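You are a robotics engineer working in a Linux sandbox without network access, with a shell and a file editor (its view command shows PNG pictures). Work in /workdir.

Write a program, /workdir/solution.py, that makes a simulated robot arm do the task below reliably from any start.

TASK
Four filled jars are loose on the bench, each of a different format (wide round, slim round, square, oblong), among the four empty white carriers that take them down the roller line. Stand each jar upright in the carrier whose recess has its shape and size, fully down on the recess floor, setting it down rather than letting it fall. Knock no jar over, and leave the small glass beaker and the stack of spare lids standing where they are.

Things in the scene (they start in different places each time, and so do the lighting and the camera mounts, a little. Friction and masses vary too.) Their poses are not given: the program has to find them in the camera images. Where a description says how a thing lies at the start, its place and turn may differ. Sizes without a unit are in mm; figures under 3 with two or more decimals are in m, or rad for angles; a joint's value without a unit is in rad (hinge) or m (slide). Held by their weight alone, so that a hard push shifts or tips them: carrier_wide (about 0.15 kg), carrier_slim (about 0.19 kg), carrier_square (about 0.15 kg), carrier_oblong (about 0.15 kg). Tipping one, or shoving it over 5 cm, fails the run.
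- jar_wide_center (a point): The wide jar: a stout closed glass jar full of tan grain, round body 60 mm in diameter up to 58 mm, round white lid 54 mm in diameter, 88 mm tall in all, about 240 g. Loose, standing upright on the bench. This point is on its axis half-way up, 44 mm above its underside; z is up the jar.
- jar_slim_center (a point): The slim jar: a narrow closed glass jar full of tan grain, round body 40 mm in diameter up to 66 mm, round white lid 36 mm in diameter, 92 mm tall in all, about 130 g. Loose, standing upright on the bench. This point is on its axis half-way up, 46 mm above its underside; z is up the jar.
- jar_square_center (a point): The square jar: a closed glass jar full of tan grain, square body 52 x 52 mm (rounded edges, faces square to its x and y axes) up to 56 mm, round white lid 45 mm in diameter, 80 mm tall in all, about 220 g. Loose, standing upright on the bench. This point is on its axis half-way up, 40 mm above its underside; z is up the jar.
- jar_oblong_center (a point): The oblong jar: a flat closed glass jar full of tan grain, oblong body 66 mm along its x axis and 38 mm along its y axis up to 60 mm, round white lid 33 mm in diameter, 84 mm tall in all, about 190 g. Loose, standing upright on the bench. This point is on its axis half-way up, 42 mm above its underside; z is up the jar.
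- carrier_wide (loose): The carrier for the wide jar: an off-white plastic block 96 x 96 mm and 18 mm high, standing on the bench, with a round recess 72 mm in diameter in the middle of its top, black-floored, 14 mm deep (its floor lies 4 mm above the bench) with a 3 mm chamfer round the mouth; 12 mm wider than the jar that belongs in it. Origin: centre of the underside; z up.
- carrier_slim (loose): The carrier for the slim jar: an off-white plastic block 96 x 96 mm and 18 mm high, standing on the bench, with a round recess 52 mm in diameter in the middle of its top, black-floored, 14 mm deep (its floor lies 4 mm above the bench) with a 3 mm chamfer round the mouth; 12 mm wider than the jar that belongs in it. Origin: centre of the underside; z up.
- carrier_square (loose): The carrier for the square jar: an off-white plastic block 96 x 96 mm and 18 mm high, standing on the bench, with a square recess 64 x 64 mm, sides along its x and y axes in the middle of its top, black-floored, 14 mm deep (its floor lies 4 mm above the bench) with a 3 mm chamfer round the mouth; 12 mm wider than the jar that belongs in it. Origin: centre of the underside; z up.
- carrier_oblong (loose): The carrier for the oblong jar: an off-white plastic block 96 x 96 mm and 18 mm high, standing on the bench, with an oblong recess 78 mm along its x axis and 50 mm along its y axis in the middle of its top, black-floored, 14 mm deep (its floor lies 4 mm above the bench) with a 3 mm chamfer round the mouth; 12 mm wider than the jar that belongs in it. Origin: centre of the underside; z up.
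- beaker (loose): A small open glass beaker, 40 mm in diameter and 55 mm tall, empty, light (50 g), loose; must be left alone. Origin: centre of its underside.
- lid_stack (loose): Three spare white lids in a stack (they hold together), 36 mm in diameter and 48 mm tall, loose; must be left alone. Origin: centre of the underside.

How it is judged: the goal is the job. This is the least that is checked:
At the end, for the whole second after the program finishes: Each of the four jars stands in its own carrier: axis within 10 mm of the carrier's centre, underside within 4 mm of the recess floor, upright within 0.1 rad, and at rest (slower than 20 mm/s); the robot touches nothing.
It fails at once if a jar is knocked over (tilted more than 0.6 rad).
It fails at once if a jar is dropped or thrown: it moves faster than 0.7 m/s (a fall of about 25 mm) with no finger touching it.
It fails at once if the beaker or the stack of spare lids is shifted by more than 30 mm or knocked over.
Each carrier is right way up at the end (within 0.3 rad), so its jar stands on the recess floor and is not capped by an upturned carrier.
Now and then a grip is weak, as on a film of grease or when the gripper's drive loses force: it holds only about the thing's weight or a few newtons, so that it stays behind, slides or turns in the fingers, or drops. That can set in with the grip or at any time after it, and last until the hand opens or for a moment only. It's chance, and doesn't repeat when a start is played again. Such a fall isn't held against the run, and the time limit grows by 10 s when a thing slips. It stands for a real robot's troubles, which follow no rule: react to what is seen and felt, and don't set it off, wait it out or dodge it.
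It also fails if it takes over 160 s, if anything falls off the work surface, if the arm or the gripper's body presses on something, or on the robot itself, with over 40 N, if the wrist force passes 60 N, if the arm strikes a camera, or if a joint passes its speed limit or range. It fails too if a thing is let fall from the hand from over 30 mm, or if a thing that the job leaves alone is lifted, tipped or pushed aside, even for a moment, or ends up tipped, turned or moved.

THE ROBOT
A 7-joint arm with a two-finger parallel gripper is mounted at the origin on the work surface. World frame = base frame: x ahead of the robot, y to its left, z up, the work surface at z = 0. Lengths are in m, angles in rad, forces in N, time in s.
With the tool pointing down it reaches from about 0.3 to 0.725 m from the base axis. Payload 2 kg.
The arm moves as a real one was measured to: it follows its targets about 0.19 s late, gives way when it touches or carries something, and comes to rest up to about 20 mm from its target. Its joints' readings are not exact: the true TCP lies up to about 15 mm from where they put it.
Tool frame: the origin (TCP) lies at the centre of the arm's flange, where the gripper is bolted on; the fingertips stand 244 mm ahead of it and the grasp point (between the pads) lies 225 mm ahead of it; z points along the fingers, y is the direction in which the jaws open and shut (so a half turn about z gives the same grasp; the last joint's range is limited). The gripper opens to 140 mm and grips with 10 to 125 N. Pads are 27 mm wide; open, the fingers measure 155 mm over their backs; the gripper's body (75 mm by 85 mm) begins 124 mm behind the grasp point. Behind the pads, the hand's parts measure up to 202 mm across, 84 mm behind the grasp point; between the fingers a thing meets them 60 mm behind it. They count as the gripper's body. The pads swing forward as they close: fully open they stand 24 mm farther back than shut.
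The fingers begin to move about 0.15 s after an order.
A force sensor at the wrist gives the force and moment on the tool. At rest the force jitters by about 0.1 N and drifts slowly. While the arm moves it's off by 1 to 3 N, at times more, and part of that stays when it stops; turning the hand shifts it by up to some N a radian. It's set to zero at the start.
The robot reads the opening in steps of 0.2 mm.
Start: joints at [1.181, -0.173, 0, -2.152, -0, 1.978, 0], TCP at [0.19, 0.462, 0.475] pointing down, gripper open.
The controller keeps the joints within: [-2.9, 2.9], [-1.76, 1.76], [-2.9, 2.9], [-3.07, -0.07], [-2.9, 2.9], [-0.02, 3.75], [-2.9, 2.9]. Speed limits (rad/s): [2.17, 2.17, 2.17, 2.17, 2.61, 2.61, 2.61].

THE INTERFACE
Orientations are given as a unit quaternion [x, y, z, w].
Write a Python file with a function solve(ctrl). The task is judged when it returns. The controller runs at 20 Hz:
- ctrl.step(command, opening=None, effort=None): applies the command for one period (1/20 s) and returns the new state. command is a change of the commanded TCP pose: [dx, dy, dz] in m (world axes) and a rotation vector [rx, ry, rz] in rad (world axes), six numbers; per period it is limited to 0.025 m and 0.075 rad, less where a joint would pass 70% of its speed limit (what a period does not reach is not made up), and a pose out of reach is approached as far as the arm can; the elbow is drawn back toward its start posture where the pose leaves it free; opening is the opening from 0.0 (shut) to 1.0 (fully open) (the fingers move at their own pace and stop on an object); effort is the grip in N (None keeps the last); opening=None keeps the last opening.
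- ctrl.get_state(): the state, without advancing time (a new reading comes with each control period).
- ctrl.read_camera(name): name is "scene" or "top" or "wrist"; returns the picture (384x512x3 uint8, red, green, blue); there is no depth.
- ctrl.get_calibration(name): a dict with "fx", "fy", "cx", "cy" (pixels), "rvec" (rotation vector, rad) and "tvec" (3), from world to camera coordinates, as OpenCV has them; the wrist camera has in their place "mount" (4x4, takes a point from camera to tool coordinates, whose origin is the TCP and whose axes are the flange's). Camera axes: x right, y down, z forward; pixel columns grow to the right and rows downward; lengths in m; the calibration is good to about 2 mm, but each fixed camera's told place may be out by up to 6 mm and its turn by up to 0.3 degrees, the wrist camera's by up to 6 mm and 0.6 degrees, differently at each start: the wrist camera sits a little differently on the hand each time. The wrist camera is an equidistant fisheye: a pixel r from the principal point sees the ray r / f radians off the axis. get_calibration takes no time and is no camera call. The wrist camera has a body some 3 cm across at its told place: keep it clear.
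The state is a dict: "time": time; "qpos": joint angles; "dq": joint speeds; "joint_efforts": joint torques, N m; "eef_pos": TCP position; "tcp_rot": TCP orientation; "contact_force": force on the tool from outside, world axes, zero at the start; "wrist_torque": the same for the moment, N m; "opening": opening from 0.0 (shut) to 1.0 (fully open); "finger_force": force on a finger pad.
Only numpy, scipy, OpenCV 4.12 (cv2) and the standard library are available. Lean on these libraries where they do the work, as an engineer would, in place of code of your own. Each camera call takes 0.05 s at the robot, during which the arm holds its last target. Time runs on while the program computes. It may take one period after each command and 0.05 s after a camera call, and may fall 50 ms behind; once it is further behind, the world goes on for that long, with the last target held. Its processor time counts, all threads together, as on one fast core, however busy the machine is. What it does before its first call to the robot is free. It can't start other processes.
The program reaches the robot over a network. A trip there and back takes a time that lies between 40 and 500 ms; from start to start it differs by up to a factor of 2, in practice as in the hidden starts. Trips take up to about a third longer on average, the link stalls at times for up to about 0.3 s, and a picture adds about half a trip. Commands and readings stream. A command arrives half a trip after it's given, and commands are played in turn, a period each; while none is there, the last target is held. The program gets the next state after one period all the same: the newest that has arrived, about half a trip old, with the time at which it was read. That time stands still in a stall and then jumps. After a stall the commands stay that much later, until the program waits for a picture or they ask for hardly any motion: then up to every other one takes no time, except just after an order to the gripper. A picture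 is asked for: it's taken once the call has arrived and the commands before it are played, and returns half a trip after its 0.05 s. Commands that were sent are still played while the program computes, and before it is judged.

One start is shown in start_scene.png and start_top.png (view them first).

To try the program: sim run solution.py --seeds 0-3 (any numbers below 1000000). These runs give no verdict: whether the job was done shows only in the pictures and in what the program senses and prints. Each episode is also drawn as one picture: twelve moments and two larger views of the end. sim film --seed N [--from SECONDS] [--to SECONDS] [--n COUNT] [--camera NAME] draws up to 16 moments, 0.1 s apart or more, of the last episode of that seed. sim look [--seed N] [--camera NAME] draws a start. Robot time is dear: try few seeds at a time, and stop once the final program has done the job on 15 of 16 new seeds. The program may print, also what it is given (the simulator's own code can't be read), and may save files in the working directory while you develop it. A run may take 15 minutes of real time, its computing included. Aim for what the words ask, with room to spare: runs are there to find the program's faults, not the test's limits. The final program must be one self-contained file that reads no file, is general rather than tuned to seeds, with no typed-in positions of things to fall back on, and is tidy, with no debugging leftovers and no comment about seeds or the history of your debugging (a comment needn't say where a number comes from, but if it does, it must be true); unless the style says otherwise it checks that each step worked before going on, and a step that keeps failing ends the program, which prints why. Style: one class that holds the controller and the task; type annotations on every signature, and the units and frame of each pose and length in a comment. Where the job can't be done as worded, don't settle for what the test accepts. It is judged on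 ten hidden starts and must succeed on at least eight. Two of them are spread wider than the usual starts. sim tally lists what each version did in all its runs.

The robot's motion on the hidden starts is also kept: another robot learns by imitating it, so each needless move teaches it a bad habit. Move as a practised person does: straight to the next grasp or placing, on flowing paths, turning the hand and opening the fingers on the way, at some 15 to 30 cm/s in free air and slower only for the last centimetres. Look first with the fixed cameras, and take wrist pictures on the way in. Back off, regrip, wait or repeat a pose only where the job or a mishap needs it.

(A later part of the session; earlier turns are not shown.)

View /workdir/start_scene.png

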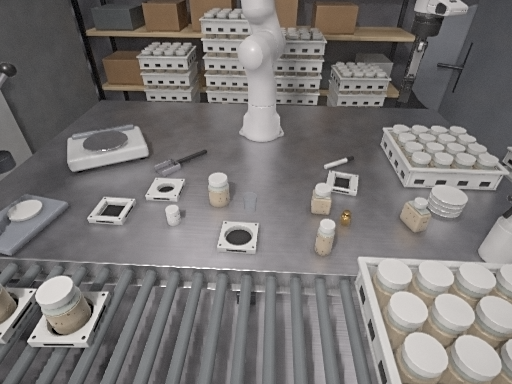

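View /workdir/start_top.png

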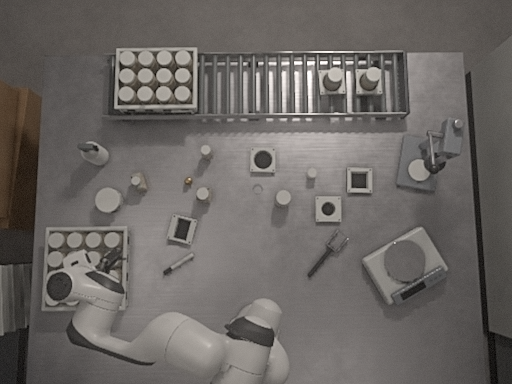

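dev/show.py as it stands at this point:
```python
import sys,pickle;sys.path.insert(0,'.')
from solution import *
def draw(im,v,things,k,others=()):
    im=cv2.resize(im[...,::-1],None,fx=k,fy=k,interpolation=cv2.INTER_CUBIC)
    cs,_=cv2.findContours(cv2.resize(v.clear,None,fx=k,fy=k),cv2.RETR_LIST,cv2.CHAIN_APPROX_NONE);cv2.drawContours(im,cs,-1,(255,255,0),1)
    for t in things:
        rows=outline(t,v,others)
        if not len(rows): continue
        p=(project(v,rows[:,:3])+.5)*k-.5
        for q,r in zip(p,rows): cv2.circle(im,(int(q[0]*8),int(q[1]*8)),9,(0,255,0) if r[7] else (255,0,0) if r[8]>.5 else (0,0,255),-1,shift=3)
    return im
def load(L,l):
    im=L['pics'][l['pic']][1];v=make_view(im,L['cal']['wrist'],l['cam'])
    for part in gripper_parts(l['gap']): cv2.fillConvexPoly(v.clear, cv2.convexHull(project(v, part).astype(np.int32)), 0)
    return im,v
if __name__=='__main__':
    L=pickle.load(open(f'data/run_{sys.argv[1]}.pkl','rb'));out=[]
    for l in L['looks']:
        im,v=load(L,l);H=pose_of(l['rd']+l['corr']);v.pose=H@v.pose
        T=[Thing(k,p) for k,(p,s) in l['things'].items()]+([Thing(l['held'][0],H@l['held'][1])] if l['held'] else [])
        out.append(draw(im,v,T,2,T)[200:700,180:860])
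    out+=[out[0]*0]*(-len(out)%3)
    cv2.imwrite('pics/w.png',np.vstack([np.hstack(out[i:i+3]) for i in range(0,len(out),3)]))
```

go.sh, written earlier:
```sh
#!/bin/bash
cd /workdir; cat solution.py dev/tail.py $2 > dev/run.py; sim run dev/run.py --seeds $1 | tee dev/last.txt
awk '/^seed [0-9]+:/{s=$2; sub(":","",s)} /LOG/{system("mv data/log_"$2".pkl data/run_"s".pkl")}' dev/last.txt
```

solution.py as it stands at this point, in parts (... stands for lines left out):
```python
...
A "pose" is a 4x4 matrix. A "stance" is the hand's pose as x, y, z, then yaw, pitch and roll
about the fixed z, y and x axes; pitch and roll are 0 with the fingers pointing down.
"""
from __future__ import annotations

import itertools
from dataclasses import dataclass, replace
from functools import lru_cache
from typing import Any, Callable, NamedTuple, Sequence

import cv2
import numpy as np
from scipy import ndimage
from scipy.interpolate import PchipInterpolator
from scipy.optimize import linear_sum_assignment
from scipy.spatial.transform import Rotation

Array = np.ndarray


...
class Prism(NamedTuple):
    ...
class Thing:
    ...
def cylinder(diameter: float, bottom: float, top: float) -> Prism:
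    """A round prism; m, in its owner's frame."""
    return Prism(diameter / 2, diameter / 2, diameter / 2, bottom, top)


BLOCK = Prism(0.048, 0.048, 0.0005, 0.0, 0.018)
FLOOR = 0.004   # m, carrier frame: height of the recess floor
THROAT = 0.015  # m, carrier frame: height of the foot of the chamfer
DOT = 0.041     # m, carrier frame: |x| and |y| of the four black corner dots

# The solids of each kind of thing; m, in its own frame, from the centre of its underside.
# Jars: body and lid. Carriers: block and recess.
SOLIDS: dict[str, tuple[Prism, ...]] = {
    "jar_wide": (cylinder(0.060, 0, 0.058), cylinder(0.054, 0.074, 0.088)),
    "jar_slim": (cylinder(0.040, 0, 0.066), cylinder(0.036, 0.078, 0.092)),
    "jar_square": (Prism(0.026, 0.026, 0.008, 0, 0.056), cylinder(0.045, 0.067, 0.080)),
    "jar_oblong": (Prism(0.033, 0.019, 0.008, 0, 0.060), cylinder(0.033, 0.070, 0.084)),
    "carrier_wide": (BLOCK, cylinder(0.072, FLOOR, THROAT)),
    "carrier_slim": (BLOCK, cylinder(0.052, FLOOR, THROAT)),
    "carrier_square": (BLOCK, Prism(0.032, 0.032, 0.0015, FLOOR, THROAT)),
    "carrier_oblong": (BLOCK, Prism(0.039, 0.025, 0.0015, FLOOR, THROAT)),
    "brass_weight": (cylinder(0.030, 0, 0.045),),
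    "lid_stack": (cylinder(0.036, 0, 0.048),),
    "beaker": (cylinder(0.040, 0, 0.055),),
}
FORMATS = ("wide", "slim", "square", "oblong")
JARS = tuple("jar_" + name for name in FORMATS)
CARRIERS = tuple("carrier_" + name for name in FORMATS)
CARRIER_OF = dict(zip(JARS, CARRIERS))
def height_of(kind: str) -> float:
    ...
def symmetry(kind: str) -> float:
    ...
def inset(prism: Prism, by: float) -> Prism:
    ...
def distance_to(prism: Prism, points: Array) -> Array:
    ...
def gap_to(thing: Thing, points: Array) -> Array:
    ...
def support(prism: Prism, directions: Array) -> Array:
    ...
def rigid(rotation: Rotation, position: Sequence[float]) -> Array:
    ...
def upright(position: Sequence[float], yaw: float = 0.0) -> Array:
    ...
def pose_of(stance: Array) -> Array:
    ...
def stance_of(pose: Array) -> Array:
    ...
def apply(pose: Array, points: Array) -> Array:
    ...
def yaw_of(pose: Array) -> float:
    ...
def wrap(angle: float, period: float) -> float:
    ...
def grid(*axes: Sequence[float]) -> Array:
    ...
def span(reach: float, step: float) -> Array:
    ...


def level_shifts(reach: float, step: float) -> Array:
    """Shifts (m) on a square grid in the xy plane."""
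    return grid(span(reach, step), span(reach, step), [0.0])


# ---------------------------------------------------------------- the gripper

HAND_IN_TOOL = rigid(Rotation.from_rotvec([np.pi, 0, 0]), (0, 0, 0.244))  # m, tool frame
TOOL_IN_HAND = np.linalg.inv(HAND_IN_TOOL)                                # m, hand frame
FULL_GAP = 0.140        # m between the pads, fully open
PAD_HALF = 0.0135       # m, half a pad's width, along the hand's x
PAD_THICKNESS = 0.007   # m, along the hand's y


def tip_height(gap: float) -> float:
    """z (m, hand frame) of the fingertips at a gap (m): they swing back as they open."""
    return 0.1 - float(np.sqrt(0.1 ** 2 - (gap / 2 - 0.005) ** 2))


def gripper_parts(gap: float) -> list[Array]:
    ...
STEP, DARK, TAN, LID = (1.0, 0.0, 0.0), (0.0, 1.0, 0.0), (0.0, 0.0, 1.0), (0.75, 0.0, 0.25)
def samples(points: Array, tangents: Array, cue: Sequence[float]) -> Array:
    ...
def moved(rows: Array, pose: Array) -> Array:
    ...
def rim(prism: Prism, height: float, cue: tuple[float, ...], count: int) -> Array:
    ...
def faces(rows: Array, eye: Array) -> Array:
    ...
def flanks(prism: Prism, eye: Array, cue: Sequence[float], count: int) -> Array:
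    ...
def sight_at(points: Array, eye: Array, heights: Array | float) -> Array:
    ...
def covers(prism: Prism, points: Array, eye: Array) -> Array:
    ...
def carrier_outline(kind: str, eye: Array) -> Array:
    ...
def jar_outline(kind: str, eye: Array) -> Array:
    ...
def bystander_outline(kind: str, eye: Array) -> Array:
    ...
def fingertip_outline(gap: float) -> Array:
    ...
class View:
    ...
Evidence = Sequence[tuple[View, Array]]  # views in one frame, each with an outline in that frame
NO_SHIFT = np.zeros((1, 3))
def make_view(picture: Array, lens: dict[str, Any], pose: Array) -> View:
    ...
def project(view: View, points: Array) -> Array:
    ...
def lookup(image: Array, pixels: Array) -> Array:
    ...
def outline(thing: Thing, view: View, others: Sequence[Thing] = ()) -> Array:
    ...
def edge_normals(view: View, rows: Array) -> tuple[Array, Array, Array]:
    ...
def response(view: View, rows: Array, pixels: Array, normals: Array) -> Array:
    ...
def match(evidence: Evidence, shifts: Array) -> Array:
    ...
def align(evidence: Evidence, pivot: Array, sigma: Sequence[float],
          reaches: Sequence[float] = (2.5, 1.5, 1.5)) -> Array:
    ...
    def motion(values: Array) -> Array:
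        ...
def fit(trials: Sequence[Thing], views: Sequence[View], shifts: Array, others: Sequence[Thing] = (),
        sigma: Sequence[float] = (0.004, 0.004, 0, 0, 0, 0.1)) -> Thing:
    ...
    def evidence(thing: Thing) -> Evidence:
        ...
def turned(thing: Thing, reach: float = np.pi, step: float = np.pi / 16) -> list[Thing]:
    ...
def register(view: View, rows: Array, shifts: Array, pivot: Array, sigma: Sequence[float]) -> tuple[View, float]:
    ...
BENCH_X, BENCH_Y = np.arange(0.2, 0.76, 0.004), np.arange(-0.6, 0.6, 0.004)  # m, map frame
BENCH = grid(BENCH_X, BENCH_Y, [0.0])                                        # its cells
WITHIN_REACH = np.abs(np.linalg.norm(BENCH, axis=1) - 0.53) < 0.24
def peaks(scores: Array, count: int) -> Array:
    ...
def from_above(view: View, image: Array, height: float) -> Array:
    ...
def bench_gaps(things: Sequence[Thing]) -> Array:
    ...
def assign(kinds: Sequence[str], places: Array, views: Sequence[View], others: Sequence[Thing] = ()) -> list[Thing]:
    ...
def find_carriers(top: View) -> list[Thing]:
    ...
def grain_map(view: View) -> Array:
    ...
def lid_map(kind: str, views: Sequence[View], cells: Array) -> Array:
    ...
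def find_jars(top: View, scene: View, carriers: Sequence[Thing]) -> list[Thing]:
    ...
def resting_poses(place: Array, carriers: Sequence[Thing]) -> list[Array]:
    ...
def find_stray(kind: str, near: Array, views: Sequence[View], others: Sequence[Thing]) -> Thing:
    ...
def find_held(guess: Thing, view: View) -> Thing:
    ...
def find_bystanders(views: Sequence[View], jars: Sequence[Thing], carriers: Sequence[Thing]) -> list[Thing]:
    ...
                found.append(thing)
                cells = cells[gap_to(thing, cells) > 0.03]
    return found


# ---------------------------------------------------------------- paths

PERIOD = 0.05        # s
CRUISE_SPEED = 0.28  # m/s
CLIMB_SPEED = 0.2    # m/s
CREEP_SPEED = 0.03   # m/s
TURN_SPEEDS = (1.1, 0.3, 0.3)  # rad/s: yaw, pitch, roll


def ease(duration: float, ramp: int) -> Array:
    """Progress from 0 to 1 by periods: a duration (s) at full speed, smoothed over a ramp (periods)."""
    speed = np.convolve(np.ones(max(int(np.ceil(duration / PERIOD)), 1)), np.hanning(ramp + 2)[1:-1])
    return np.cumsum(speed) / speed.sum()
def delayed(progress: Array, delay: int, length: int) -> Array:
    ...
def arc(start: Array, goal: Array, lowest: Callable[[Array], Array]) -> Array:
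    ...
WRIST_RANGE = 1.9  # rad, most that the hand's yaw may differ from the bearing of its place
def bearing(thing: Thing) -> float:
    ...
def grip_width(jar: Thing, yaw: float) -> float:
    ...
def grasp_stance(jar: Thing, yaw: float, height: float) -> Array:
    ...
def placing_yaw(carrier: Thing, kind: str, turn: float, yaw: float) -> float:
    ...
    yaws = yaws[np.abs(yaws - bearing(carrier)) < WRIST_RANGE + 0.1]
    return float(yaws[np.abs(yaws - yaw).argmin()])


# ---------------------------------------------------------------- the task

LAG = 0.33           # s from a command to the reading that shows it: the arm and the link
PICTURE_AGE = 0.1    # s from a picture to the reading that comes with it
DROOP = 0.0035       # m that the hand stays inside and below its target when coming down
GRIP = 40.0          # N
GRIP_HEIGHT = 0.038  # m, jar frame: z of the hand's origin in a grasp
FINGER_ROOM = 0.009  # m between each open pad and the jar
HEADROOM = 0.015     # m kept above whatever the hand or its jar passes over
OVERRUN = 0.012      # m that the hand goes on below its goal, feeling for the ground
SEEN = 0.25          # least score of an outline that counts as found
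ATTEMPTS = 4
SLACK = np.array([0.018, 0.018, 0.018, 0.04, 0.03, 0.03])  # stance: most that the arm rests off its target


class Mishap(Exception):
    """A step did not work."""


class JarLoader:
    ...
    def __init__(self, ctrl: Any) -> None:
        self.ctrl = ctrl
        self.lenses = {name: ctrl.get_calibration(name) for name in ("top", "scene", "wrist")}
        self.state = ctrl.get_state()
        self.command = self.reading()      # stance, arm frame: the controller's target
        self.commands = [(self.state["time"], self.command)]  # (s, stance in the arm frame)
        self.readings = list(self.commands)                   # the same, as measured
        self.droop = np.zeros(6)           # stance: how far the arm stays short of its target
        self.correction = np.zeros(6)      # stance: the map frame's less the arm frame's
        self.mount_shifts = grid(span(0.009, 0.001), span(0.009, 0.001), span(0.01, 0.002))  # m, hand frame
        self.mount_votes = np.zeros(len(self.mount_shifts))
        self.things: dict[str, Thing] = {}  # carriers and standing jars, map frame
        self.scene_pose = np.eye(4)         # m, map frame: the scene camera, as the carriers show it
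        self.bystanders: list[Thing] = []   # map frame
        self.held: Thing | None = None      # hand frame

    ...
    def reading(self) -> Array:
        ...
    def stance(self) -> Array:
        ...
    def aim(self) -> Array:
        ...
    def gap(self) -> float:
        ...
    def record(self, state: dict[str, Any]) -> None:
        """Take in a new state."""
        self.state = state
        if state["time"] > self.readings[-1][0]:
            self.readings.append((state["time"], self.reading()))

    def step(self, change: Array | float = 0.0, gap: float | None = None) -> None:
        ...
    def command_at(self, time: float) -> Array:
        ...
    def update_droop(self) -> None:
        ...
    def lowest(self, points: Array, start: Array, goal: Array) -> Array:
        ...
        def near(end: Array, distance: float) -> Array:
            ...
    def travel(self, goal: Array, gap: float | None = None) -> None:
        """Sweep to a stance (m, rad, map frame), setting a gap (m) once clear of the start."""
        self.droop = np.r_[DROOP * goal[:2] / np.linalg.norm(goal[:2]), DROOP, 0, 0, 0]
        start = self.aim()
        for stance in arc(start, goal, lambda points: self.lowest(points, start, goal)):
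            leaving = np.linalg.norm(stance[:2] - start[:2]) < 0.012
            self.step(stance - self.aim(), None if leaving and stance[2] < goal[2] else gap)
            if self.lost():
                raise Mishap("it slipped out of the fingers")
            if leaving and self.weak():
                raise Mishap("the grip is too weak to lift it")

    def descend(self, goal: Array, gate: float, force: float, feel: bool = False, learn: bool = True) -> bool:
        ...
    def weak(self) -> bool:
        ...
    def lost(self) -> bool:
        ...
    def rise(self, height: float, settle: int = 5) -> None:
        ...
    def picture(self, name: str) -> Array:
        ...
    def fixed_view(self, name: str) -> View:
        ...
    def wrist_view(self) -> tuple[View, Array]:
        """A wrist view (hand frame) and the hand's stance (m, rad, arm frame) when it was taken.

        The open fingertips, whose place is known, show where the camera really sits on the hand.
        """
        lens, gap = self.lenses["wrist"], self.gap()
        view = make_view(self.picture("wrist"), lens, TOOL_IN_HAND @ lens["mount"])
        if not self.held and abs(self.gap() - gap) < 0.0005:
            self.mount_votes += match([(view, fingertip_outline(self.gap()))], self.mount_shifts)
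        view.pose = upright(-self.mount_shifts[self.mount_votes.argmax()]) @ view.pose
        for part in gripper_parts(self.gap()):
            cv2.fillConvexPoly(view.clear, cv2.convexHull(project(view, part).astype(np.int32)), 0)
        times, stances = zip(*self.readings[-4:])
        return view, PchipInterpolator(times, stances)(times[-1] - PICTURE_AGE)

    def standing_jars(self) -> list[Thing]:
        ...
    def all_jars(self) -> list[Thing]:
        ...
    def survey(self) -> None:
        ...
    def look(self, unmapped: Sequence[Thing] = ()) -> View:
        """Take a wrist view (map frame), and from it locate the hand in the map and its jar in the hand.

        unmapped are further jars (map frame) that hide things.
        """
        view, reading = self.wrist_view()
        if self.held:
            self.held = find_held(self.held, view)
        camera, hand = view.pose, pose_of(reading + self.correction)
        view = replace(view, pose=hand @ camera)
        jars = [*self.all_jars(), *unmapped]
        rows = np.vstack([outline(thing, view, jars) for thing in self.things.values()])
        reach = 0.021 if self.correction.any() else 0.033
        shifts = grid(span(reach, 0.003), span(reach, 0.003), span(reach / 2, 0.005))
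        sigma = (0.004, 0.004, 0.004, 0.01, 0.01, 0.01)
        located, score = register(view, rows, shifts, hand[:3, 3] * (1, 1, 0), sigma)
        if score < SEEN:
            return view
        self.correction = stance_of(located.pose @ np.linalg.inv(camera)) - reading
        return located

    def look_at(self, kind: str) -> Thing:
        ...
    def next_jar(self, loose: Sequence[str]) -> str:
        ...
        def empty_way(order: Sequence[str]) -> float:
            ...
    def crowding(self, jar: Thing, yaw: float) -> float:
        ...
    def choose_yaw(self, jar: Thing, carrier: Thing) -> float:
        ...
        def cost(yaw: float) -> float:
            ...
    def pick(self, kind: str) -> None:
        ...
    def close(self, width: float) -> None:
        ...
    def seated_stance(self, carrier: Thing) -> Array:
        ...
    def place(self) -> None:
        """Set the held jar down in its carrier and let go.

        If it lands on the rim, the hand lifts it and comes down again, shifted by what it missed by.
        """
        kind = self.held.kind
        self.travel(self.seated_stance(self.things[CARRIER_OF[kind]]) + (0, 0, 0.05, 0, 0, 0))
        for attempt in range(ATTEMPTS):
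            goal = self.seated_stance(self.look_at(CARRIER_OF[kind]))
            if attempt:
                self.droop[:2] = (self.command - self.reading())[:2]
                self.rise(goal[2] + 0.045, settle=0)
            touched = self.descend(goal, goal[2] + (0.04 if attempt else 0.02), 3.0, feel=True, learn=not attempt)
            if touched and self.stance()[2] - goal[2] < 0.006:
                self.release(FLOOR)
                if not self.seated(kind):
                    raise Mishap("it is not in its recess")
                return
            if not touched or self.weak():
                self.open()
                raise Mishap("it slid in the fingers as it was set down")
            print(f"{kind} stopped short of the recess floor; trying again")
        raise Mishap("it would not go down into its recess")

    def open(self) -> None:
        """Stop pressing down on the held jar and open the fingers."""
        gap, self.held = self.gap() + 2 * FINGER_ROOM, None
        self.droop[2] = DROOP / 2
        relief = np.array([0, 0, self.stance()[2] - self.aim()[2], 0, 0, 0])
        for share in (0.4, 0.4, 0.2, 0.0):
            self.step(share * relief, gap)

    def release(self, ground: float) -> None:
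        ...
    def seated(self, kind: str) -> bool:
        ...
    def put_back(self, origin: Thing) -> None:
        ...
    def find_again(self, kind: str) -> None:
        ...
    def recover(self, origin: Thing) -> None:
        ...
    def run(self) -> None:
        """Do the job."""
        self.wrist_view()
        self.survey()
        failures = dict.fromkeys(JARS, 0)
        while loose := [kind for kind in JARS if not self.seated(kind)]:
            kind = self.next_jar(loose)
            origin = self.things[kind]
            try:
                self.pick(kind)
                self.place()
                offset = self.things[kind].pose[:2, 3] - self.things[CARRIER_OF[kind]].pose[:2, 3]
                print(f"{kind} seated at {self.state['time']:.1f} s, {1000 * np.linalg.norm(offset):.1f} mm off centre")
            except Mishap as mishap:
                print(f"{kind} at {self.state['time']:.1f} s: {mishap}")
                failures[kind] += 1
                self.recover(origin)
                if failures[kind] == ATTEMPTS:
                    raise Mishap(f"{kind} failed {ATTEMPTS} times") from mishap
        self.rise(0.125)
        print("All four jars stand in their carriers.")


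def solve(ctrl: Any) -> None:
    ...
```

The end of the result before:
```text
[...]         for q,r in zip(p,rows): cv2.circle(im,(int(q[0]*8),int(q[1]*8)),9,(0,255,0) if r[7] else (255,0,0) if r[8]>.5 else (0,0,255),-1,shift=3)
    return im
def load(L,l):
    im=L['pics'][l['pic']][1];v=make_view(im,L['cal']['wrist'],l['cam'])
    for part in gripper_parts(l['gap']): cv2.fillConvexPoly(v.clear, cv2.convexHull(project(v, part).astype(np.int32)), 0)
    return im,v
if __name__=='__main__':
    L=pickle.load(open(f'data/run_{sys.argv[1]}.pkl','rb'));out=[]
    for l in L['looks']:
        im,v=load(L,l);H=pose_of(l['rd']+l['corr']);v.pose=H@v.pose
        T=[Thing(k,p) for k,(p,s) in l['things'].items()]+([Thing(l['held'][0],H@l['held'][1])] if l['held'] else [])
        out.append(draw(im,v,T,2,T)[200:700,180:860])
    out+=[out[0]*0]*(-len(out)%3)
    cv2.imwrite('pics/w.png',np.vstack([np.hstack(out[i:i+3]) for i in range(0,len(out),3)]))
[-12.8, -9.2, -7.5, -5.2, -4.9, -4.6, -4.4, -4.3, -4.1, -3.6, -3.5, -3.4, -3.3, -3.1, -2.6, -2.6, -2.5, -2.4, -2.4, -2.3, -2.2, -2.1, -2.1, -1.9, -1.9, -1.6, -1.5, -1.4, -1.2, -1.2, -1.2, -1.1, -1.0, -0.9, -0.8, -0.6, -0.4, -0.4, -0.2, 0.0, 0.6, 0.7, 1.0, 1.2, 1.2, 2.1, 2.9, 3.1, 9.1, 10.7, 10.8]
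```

```bash
cd /workdir && export OMP_NUM_THREADS=1; python3 - <<'E'
import sys,pickle;sys.path.insert(0,'dev')
from show import *
L=pickle.load(open('data/run_12.pkl','rb'))
ls=[l for l in L['looks'] if 36<L['pics'][l['pic']][2]['time']<45]
out=[]
for l in ls:
    print(l['tag'],L['pics'][l['pic']][2]['time'],l['corr'].round(4))
l=[l for l in ls if l['tag']=='release'][0]
for corr in (l['corr'],ls[0]['corr']):
    im,v=load(L,l);H=pose_of(l['rd']+corr);v.pose=H@v.pose
    T=[Thing(k,p) for k,(p,s) in l['things'].items()]
    out.append(draw(im,v,T,2,T))
cv2.imwrite('pics/w.png',np.hstack(out))
# FK check
def fk(q):
    a=[0,0,0,.0825,-.0825,0,.088];d=[.333,0,.316,0,.384,0,.107];al=np.array([0,-1,1,1,-1,1,1])*np.pi/2
    T=np.eye(4)
    for i in range(7): T=T@rigid(Rotation.from_rotvec([al[i],0,0]),(a[i],0,0))@upright((0,0,d[i]),q[i])
    return T
for s in L['steps'][::200]:
    T=fk(s['qpos']);print(T[:3,3]-s['eef_pos'],(Rotation.from_matrix(T[:3,:3]).inv()*Rotation.from_quat(s['tcp_rot'])).as_rotvec())
E
```

View /workdir/pics/w.png

```text
jar_wide 37.0667 [-0.0026  0.0155 -0.0041  0.0158  0.0129  0.0181]
release 40.275 [0.0184 0.0117 0.0057 0.016  0.013  0.0193]
again 41.7917 [-0.0032  0.0173 -0.0044  0.0126  0.011   0.017 ]
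jar_wide 43.3333 [-0.0033  0.0175 -0.0041  0.012   0.0113  0.0158]
[-4.65691823e-08 -1.13348642e-07 -3.39997792e-05] [ 2.03808324e-15 -3.33934269e-17 -4.47762792e-16]
[ 3.38762070e-07 -7.42764529e-07 -3.39901977e-05] [1.49533164e-15 1.10805462e-15 7.92524683e-16]
[ 5.04775487e-07 -3.82355511e-07 -3.39941025e-05] [2.07169351e-15 2.80591522e-16 4.01439407e-16]
[ 3.21826293e-07 -5.78881220e-07 -3.39935483e-05] [2.02756648e-15 9.90960786e-17 3.83590729e-16]
[ 8.61303288e-07 -2.42269066e-09 -3.39890887e-05] [2.08860707e-15 3.63641409e-16 1.89654065e-16]
```

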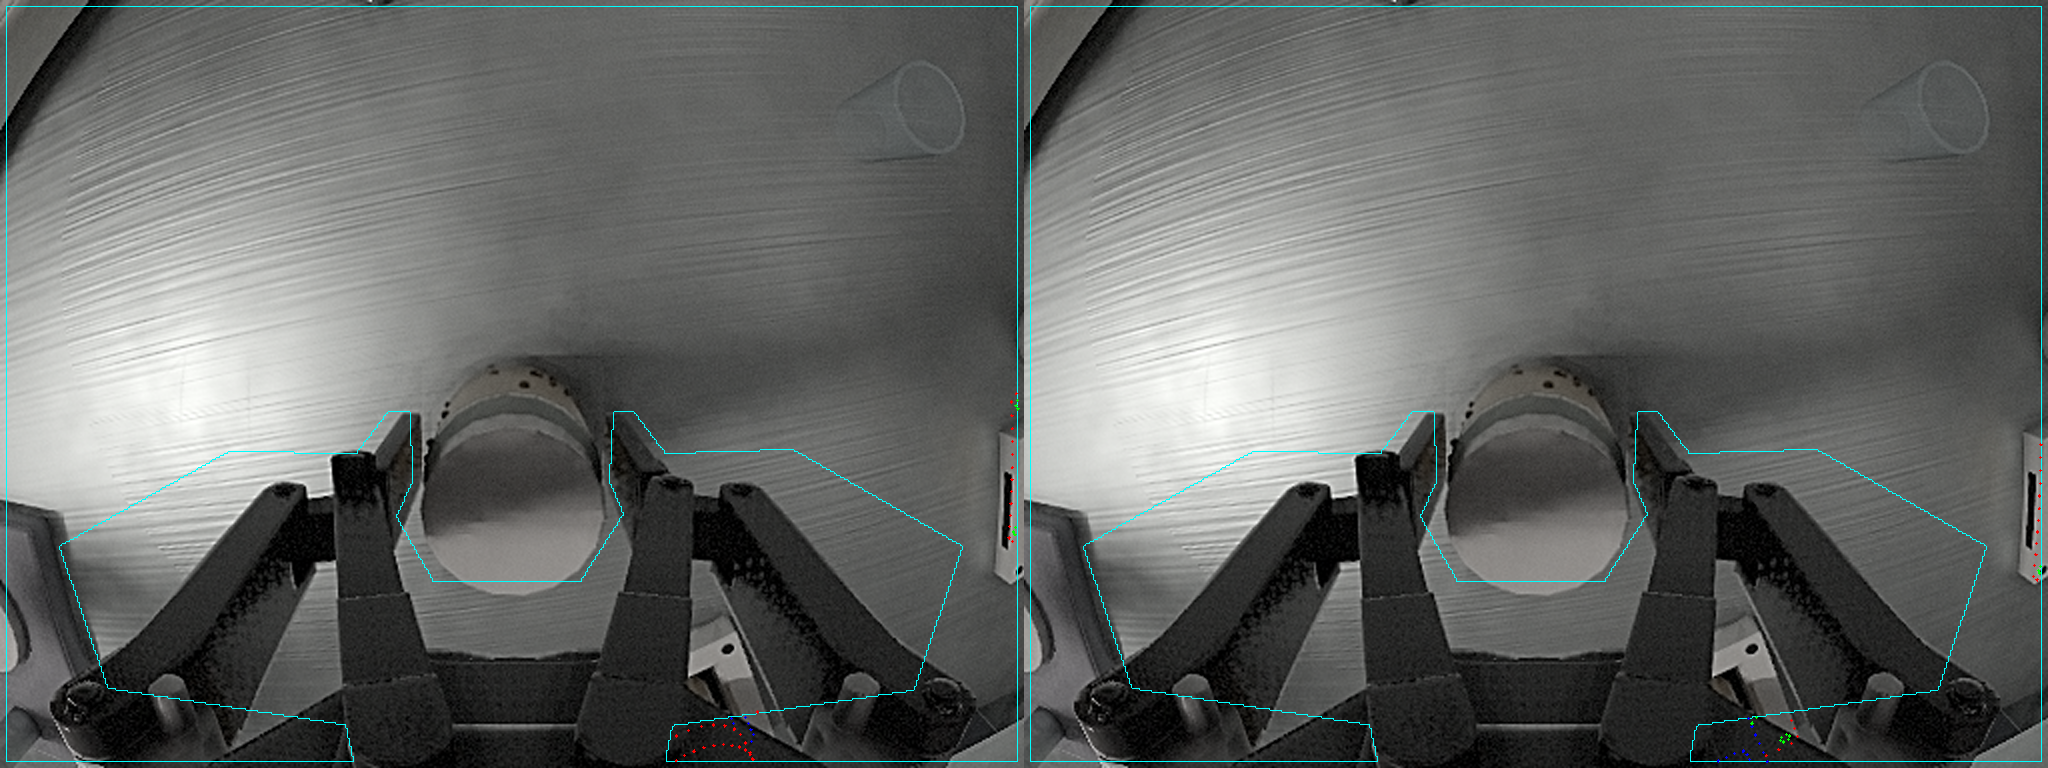

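```bash
cd /workdir && export OMP_NUM_THREADS=1; cat > dev/a3.py <<'E'
import sys,pickle;sys.path.insert(0,'dev')
from show import *
from scipy.interpolate import CubicHermiteSpline
np.set_printoptions(precision=1,suppress=True,linewidth=160)
def fk(q):
    a=[0,0,0,.0825,-.0825,0,.088];d=[.333,0,.316,0,.384,0,.107];al=np.array([0,-1,1,1,-1,1,1])*np.pi/2
    T=np.eye(4)
    for i in range(7): T=T@rigid(Rotation.from_rotvec([al[i],0,0]),(a[i],0,0))@upright((0,0,d[i]),q[i])
    return stance_of(T@HAND_IN_TOOL)
E={};nr=[]
for n in range(0,14):
    L=pickle.load(open(f'data/run_{n}.pkl','rb'));ls=L['looks']
    for l in ls:
        im,v=load(L,l);H=pose_of(l['rd']+l['corr']);v.pose=H@v.pose
        T=[Thing(k,p) for k,(p,s) in l['things'].items()]
        nr.append((sum(len(outline(t,v,T)) for t in T),l['tag'][:3]))
    for l0,l,m in zip(ls,ls[1:],ls[2:]):
        if l['tag'].startswith('carrier') and l0['tag'].startswith('jar') and (m['tag']=='release' or m['tag']==l['tag']):
            _,_,s,i=L['pics'][l['pic']];p=L['steps'][i-1]
            true=(l['rd']+l['corr']-m['corr'])[:3]
            e=E.setdefault('now',[]);e.append(l['rd'][:3]-true)
            E.setdefault('gap',[]).append([(s['time']-p['time'])/10]*3)
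            h=CubicHermiteSpline([p['time'],s['time']],[p['qpos'],s['qpos']],[p['dq'],s['dq']])
            for age in (0,.05,.075,.1,.125,.15):
                E.setdefault(age,[]).append(fk(h(s['time']-age))[:3]-true)
for k,e in E.items():
    e=np.array(e)*1e3;print(k,len(e),'mean',e.mean(0),'sd',e.std(0),'min',e.min(0),'max',e.max(0))
print(sorted(nr)[:15])
print(np.c_[np.array(E['gap'])[:,0]*1e4,np.array(E['now'])*1e3,np.array(E[.1])*1e3])
E
python3 dev/a3.py
```

```text
now 49 mean [-0.4 -0.3  0.1] sd [0.8 1.1 1.9] min [-2.3 -2.6 -5.4] max [1.2 2.7 6.7]
gap 49 mean [23. 23. 23.] sd [4.9 4.9 4.9] min [18.3 18.3 18.3] max [48.3 48.3 48.3]
0 49 mean [-1.1 -0.2 -7.4] sd [1.6 1.9 2.1] min [ -4.3  -3.5 -14. ] max [ 2.7  3.7 -3.5]
0.05 49 mean [-0.9 -0.3 -4.7] sd [1.1 1.1 1.8] min [ -3.3  -2.3 -10.4] max [ 1.7  2.3 -0.7]
0.075 49 mean [-0.7 -0.3 -2.9] sd [0.9 0.8 1.6] min [-2.7 -2.3 -8. ] max [1.2 1.5 1.8]
0.1 49 mean [-0.5 -0.3 -0.9] sd [0.7 0.6 1.5] min [-2.1 -2.2 -5.4] max [0.9 0.9 4.7]
0.125 49 mean [-0.2 -0.3  1.3] sd [0.6 0.6 1.6] min [-1.4 -2.  -2.5] max [0.8 0.9 8. ]
0.15 49 mean [ 0.1 -0.3  3.8] sd [0.8 0.7 2. ] min [-1.6 -2.   0.2] max [ 1.5  1.1 11.8]
[(48, 'rel'), (101, 'car'), (131, 'car'), (162, 'jar'), (165, 'car'), (186, 'rel'), (187, 'car'), (187, 'car'), (188, 'rel'), (191, 'car'), (193, 'rel'), (202, 'jar'), (203, 'jar'), (206, 'car'), (206, 'jar')]
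[[216.7  -1.5  -1.6  -1.7  -1.4  -2.2  -1.3]
 [216.7  -0.1  -2.3  -0.   -0.6  -0.5   0.3]
 [216.6  -1.6   1.4   0.1  -1.4  -0.1   0.8]
 [341.7  -1.6  -2.6   0.7  -0.6  -0.4  -0.8]
 [216.7  -0.9   2.7  -1.6  -1.3   0.3  -1.3]
 [216.7  -0.8  -1.1  -0.6  -1.1  -0.1  -0.1]
 [216.7  -1.2   2.6  -0.7  -1.2   0.8   0.1]
 [208.3  -0.    0.8  -0.7   0.   -0.4   0.2]
 [250.   -2.3  -1.6  -0.8  -1.8  -1.6  -1.4]
 [250.   -2.3   0.3  -1.6  -2.1   0.2  -1.1]
 [241.6  -0.7   1.5  -2.1  -0.5   0.1  -2.2]
 [250.   -0.5   0.   -5.4  -0.7   0.5  -5.1]
 [191.6  -0.4  -0.4  -0.5  -0.4  -0.2  -1.6]
 [183.3  -0.8  -0.8   1.9  -0.8  -0.6   1.1]
 [191.6   0.6   0.2   0.6   0.3  -0.4  -0.2]
 [191.7  -0.5   0.1   0.3  -0.7  -0.2  -0.6]
 [258.3  -0.1   0.3   0.2  -0.7  -0.7  -1.3]
 [258.3   0.5  -0.6   0.6   0.2  -1.   -1.5]
 [266.6  -0.5   0.1   0.2  -0.9   0.7  -2.3]
 [266.6  -1.7  -0.7   1.5  -1.8  -0.5  -0.2]
 [250.    0.6   0.9   1.6  -0.7  -0.1   0. ]
 [200.   -0.8  -0.6  -1.4  -1.1  -0.2  -2.2]
 [191.7   0.4   0.6   0.1  -0.1  -0.1  -0.7]
 [191.7  -0.1  -0.2  -1.7  -0.3  -0.6  -2.4]
 [191.7   0.1  -1.8   1.4  -0.2  -1.8   0.8]
 [183.3   0.9  -0.9   5.9   0.9  -0.6   4.7]
 [200.   -0.9  -0.4  -0.3  -0.7  -0.4  -1.3]
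 [200.   -0.4  -0.    1.9  -0.1  -0.1   0.8]
 [216.7  -0.7  -0.7   1.5  -0.7  -0.6   0.4]
 [275.    0.    0.8  -0.5  -0.4   0.5  -1.9]
 [216.6  -0.8   1.    0.8  -0.6  -0.1  -0.4]
 [216.6  -0.8   0.2   0.2  -0.4   0.1  -0.9]
 [191.7  -0.8  -0.8   0.6  -0.9  -0.8  -0.1]
 [191.6  -0.1  -0.    0.8  -0.8   0.    0.1]
 [191.7   0.1  -0.6   0.1  -0.1  -0.8  -0.8]
 [216.7   0.5  -0.6   1.3  -0.5  -0.8   0.3]
 [266.7   0.1  -0.6  -0.9  -0.3  -0.9  -2.6]
 [258.3  -0.8   0.   -1.4  -0.8  -0.9  -2.4]
 [216.7  -1.1   0.5   0.2  -1.2  -0.2  -0.6]
 [216.7  -0.3  -0.1   0.3  -0.3  -0.4  -1. ]
 [216.7   0.5  -0.4  -4.2   0.7   0.9  -5.4]
 [300.   -0.6  -2.5   2.2  -0.4  -0.1  -1. ]
 [208.4   0.5  -0.7   1.3   0.7   0.    0.3]
 [216.7   0.2  -1.7   0.4   0.5  -0.6  -1. ]
 [216.6   1.2  -0.3   0.4   0.3  -0.   -0.6]
 [216.7   0.4  -0.2  -0.2   0.8  -0.5  -1.7]
 [233.3   0.2  -0.9  -0.6   0.1  -0.5  -2. ]
 [233.4   1.    0.   -1.1   0.5   0.7  -2.2]
 [483.3   0.1  -1.    6.7   0.1   0.5  -1.8]]
```

```bash
cd /workdir && python3 - <<'E'
s=open('solution.py').read()
def rep(a,b):
    global s
    assert s.count(a)==1,a
    s=s.replace(a,b)
rep("import PchipInterpolator","import CubicHermiteSpline")
rep('''# ---------------------------------------------------------------- the gripper

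''','''# ---------------------------------------------------------------- the arm and the gripper

# For each joint, from the frame before: a shift along x (m), quarter turns about x, a shift along z (m).
LINKS = ((0, 0, 0.333), (0, -1, 0), (0, 1, 0.316), (0.0825, 1, 0), (-0.0825, -1, 0.384), (0, 1, 0), (0.088, 1, 0.107))
''')
rep('''def tip_height(''','''def stance_for(angles: Array) -> Array:
    """The hand's stance (m, rad, arm frame) at joint angles (rad)."""
    pose = np.eye(4)
    for (x, twist, z), angle in zip(LINKS, angles):
        pose = pose @ rigid(Rotation.from_rotvec([twist * np.pi / 2, 0, 0]), (x, 0, 0)) @ upright((0, 0, z), angle)
    return stance_of(pose @ HAND_IN_TOOL)


def tip_height(''')
rep("PICTURE_AGE = 0.1    #","PICTURE_AGE = 0.11   #")
rep('''        self.readings = list(self.commands)                   # the same, as measured
''','')
rep('''        self.state = ctrl.get_state()
''','''        self.state = self.earlier_state = ctrl.get_state()
''')
rep('''        self.state = state
        if state["time"] > self.readings[-1][0]:
            self.readings.append((state["time"], self.reading()))
''','''        if state["time"] > self.state["time"]:
            self.earlier_state, self.state = self.state, state
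''')
rep('''        times, stances = zip(*self.readings[-4:])
        return view, PchipInterpolator(times, stances)(times[-1] - PICTURE_AGE)
''','''        if self.state is self.earlier_state:
            return view, self.reading()
        joints = CubicHermiteSpline(*([self.earlier_state[key], self.state[key]] for key in ("time", "qpos", "dq")))
        return view, stance_for(joints(max(self.state["time"] - PICTURE_AGE, self.earlier_state["time"])))
''')
rep('''        if score < SEEN:
            return view
''','''        if score < SEEN or len(rows) < 75:  # too little of the map shows
            return view
''')
a=s.index('        kind = self.held.kind\n        self.travel(self.seated_stance');b=s.index('    def open(self)')
s=s[:a]+'''        kind, carrier = self.held.kind, CARRIER_OF[self.held.kind]
        self.travel(self.seated_stance(self.things[carrier]) + (0, 0, 0.05, 0, 0, 0))
        goal = self.seated_stance(self.look_at(carrier))
        for attempt in range(ATTEMPTS):
            if attempt:
                print(f"{kind} stopped short of the recess floor; trying again")
                self.droop[:2] = (self.command - self.reading())[:2]
                self.rise(goal[2] + 0.045, settle=0)
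            touched = self.descend(goal, goal[2] + (0.04 if attempt else 0.02), 3.0, feel=True, learn=not attempt)
            if touched and self.stance()[2] > goal[2] + 0.002:  # the floor or the rim: a picture tells
                goal = self.seated_stance(self.look_at(carrier))
            if touched and self.stance()[2] < goal[2] + 0.006:
                self.release(FLOOR)
                if not self.seated(kind):
                    raise Mishap("it is not in its recess")
                return
            if not touched or self.weak():
                self.open()
                raise Mishap("it slid in the fingers as it was set down")
        raise Mishap("it would not go down into its recess")

'''+s[b:]
open('solution.py','w').write(s)
E
dev/go.sh 13-14 dev/rim.py | grep -v 'look jar'
```

```text
seed 13: ran (40.96 s, 1.02 s of it while the program computed)
  peaks (forces smoothed over 0.04 s; joint_speed as a share of its limit): {'wrist_N': 15.72, 'joint_speed': 0.39}
  printed:
       descend 1.32s False [-1.5 -0.8 24.4] [-0.2 -0.1 -0.6]
    7.3 look carrier_oblong 0.74 moved [ 1.4 -0.1] 0.5 corr [ 2.7 13.5 -3.9] [1.3 0.3 0.5] held 0.66 [  2.4   0.  -38.9] [  4.3   0.4 -43.1] [-90.3   0.2  -0. ] gap 64.1
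    OFFSET 8.6
       descend 0.65s True [-1.1  0.7 13.5] [-0.7  0.7 -0.7]
    8.2 look carrier_oblong 0.78 moved [-0.3 -0.1] -0.0 corr [ 2.4 13.  -3.1] [1.3 0.5 0.5] held 0.68 [  4.3   0.4 -43.1] [  4.4   0.4 -42.9] [-90.2   0.2  -0. ] gap 64.1
    jar_oblong stopped short of the recess floor; trying again
       descend 0.95s True [-2.   2.1  3.1] [-0.4  1.2 -0.2]
    10.0 look carrier_oblong 0.70 moved [-0.2 -0.3] 0.2 corr [ 2.9 12.9 -6.7] [1.4 0.6 0.5] held 0.65 [  4.4   0.4 -42.9] [  4.4   0.5 -42.5] [-90.3   0.1  -0. ] gap 64.1
    jar_oblong seated at 10.4 s, 4.6 mm off centre
       descend 1.05s False [-2.7  2.6 25. ] [-1.8  0.5 -0.1]
    17.6 look carrier_square 0.82 moved [ 0.1 -0.2] 0.2 corr [ 9.9 16.5 -6.2] [ 1.1 -0.3  0.5] held 0.57 [  1.8  -0.  -39.4] [  3.5   0.6 -39.1] [-0.4 -0.1  0. ] gap 50.2
    OFFSET 9.7
       descend 1.30s True [ 2.   3.2 14.1] [-0.4  0.5  0.7]
    19.1 look carrier_square 0.95 moved [ 0. -0.] -0.0 corr [11.1 15.9 -6.2] [ 0.9 -0.3  0.8] held 0.57 [  3.5   0.6 -39.1] [  3.7   0.6 -38.5] [-1.  -0.5  0. ] gap 50.2
    jar_square stopped short of the recess floor; trying again
       descend 1.10s True [ 3.9 -3.3  1.4] [0.2 0.7 1. ]
    jar_square seated at 21.2 s, 3.8 mm off centre
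       descend 0.90s False [ 1.6  1.9 22.7] [0.3 0.3 1.3]
    27.5 look carrier_slim 0.86 moved [0.  0.1] 0.2 corr [ 3.9 10.2 -5.2] [ 1.1 -0.   0.8] held 0.56 [ -1.5  -0.  -40.1] [ -0.2   0.6 -40.1] [ 0.   0.3 -0. ] gap 37.8
    OFFSET 8.7
       descend 1.15s True [ 0.   3.3 -1.1] [-0.1  0.9  0.8]
    jar_slim seated at 29.1 s, 5.9 mm off centre
       descend 1.20s False [ 1.6 -1.4 27.1] [-0.   0.2  0.3]
    34.7 look carrier_wide 0.92 moved [-0.3 -0.1] -0.6 corr [ 6.1 13.8 -6.9] [1.1 0.7 0.6] held 0.55 [ -0.5   0.  -39.8] [  1.    0.4 -40.6] [ 0.  -0.1  0. ] gap 57.5
    OFFSET 12.7
       descend 1.05s True [ 2.9  1.1 12.3] [ 0.3  0.6 -0. ]
    36.0 look carrier_wide 0.89 moved [-0.2  0.3] 0.2 corr [ 5.  13.8 -6.2] [1.1 0.7 0.6] held 0.60 [  1.    0.4 -40.6] [  0.6   0.7 -40.1] [-0.   0.5  0.1] gap 57.5
    jar_wide stopped short of the recess floor; trying again
       descend 1.05s True [-3.6 -4.6  0.1] [-0.1  1.  -0. ]
    jar_wide seated at 38.1 s, 5.0 mm off centre
    All four jars stand in their carriers.
    LOG cce4c34d
seed 14: ran (43.48 s, 1.01 s of it while the program computed)
  peaks (forces smoothed over 0.04 s; joint_speed as a share of its limit): {'wrist_N': 13.48, 'joint_speed': 0.36}
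  printed:
       descend 1.12s False [-0.   2.3 26.4] [-1.3  0.3 -0.4]
    7.9 look carrier_oblong 0.86 moved [-0. -0.] 0.2 corr [-7.9 10.8 -4.8] [1.2 0.6 1.1] held 0.57 [ -0.6  -0.  -40.2] [  0.7   0.  -41.4] [ 0.9 -0.5 -0. ] gap 36.3
    OFFSET 10.0
       descend 0.97s True [-0.5 -1.4 10.8] [ 0.8  0.9 -0.3]
    9.0 look carrier_oblong 0.86 moved [ 0.2 -0.1] -0.2 corr [-7.2 10.4 -2. ] [1.  0.6 1.2] held 0.57 [  0.7   0.  -41.4] [  0.4  -0.  -40.7] [ 1.1 -0.3 -0. ] gap 36.3
    jar_oblong stopped short of the recess floor; trying again
       descend 1.10s True [-0.5 -0.1  0.5] [ 0.1  0.9 -0.3]
    jar_oblong seated at 11.1 s, 1.1 mm off centre
       descend 0.85s False [-0.4 -1.3 18.8] [-0.2  0.9 -0.9]
    17.3 look carrier_slim 0.93 moved [0.1 0. ] -0.1 corr [-13.3   3.   -5.8] [1.5 0.9 0.9] held 0.55 [ -0.4   0.  -41.4] [  0.3   0.1 -42.5] [ 0.  -0.3  0. ] gap 37.8
    OFFSET 11.1
       descend 1.45s True [ 0.5 -0.5 10.9] [0.  0.8 0.2]
    19.0 look carrier_slim 0.90 moved [-0. -0.] 0.1 corr [-13.3   3.3  -3.3] [1.5 0.4 0.6] held 0.62 [  0.3   0.1 -42.5] [  0.9  -0.2 -43.2] [ 0.  -0.4  0. ] gap 37.8
    jar_slim stopped short of the recess floor; trying again
       descend 1.15s True [ 4.7  0.6 -0.6] [-1.1  0.3 -0.8]
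    jar_slim seated at 21.1 s, 3.9 mm off centre
       descend 1.16s False [ 0.2 -1.4 22.8] [ 1.6  0.3 -0.1]
    27.4 look carrier_square 0.87 moved [0.1 0.3] -0.3 corr [-4.9 13.  -6.1] [1.2 0.3 1. ] held 0.57 [ -0.1   0.  -40. ] [  1.8  -0.1 -42.3] [ 0.3 -0.3 -0. ] gap 50.2
    OFFSET 10.4
       descend 1.05s True [ 2.1  0.8 10.1] [-0.2  0.9  0. ]
    28.7 look carrier_square 0.83 moved [ 0.1 -0. ] -0.1 corr [-5.6 13.1 -4.1] [1.1 0.3 1.1] held 0.51 [  1.8  -0.1 -42.3] [  0.9   0.  -41. ] [-0.1  0.1 -0. ] gap 50.2
    jar_square stopped short of the recess floor; trying again
       descend 1.05s True [-0.3  1.6  0.5] [0.4 0.7 0.6]
    jar_square seated at 30.7 s, 3.2 mm off centre
       descend 1.00s False [-1.7 -0.6 17.6] [-0.1  0.7  0.3]
    37.2 look carrier_wide 0.85 moved [-0.1 -0.1] 0.1 corr [-11.5  11.4  -6.1] [1.4 1.  1.1] held 0.52 [  1.5   0.  -38.9] [  1.7   0.2 -37.8] [-0.  -0.4 -0. ] gap 57.7
    OFFSET 12.2
       descend 1.30s True [-0.8 -2.9 13. ] [ 0.   0.7 -0.5]
    38.7 look carrier_wide 0.90 moved [-0.2 -0.2] -0.3 corr [-11.2  12.1  -6.7] [1.3 1.2 1. ] held 0.63 [  1.7   0.2 -37.8] [  2.    0.4 -37.6] [-0.  -0.7 -0.1] gap 57.7
    jar_wide stopped short of the recess floor; trying again
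       descend 1.10s True [ 5.4  1.1 -0. ] [-0.   0.9 -0.5]
    jar_wide seated at 40.8 s, 5.5 mm off centre
    All four jars stand in their carriers.
    LOG e24d670c
seed 13 drawn, picture: /workdir/pics/film_42_13.png
seed 14 drawn, picture: /workdir/pics/film_42_14.png
2 run
```

```bash
cd /workdir && python3 - <<'E'
s=open('solution.py').read()
def rep(a,b):
    global s
    assert s.count(a)==1,a
    s=s.replace(a,b)
rep('''    "brass_weight": (cylinder(0.030, 0, 0.045),),
''','''    "brass_weight": (cylinder(0.030, 0, 0.045),),  # clutter on the bench; its size is an estimate
''')
rep("import lru_cache","import lru_cache, partial")
rep("arc(start, goal, lambda points: self.lowest(points, start, goal))","arc(start, goal, partial(self.lowest, start=start, goal=goal))")
rep('''PERIOD = 0.05        # s
CRUISE_SPEED = 0.28  # m/s
CLIMB_SPEED = 0.2    # m/s
CREEP_SPEED = 0.03   # m/s
''','''PERIOD = 0.05                  # s
CRUISE_SPEED = 0.28            # m/s
CLIMB_SPEED = 0.2              # m/s
CREEP_SPEED = 0.03             # m/s
''')
rep("ATTEMPTS = 4\n","ATTEMPTS = 4         # tries at a step before the program gives up\n")
rep('''        self.wrist_view()
        self.survey()''','''        self.wrist_view()  # a first sight of the fingertips, to place the wrist camera on the hand
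        self.survey()''')
rep('''        self.mount_votes = np.zeros(len(self.mount_shifts))
''','''        self.mount_votes = np.zeros(len(self.mount_shifts))  # how well the fingertips fit each shift
''')
open('solution.py','w').write(s)
import ast,re
t=ast.parse(s)
for f in ast.walk(t):
    if isinstance(f,ast.FunctionDef):
        if f.returns is None or any(a.annotation is None and a.arg!='self' for a in f.args.args): print('unannotated',f.name)
names={n.name for n in ast.walk(t) if isinstance(n,(ast.FunctionDef,ast.ClassDef))}|{n.id for n in ast.walk(t) if isinstance(n,ast.Name)}|{a.asname or a.name for n in ast.walk(t) if isinstance(n,(ast.Import,ast.ImportFrom)) for a in n.names}
print([n for n in names if len(re.findall(r'\b'+re.escape(n)+r'\b',s))==1 and n not in dir(__builtins__)])
print(max(map(len,s.splitlines())), re.findall('seed|debug',s))
E
sim run solution.py --seeds 100-103
```

```text
['annotations', '__init__']
120 []
seed 100: ran (36.64 s, 0.95 s of it while the program computed)
  peaks (forces smoothed over 0.04 s; joint_speed as a share of its limit): {'wrist_N': 9.72, 'joint_speed': 0.47}
  printed:
    jar_square seated at 9.9 s, 1.0 mm off centre
    jar_wide seated at 17.6 s, 2.0 mm off centre
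    jar_oblong seated at 26.0 s, 0.9 mm off centre
    jar_slim seated at 34.2 s, 0.7 mm off centre
    All four jars stand in their carriers.
seed 101: ran (37.04 s, 0.98 s of it while the program computed)
  peaks (forces smoothed over 0.04 s; joint_speed as a share of its limit): {'wrist_N': 12.56, 'joint_speed': 0.39}
  printed:
    jar_slim seated at 10.9 s, 1.2 mm off centre
    jar_wide seated at 18.0 s, 3.3 mm off centre
    jar_square seated at 25.1 s, 2.9 mm off centre
    jar_oblong seated at 34.7 s, 3.4 mm off centre
    All four jars stand in their carriers.
seed 102: ran (6.81 s, 3.06 s of it while the program computed)
  peaks (forces smoothed over 0.04 s; joint_speed as a share of its limit): {'wrist_N': 0.03, 'joint_speed': 0.0}
  printed:
    Stopped: could not find carrier_oblong.
seed 103: ran (38.22 s, 1.08 s of it while the program computed)
  peaks (forces smoothed over 0.04 s; joint_speed as a share of its limit): {'wrist_N': 9.79, 'joint_speed': 0.47}
  printed:
    jar_wide seated at 10.3 s, 3.0 mm off centre
    jar_square seated at 18.6 s, 3.0 mm off centre
    jar_slim seated at 26.7 s, 2.6 mm off centre
    jar_oblong seated at 35.8 s, 2.1 mm off centre
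    All four jars stand in their carriers.
seed 100 drawn, picture: /workdir/pics/film_46_100.png
seed 101 drawn, picture: /workdir/pics/film_46_101.png
seed 103 drawn, picture: /workdir/pics/film_46_103.png
4 run
```

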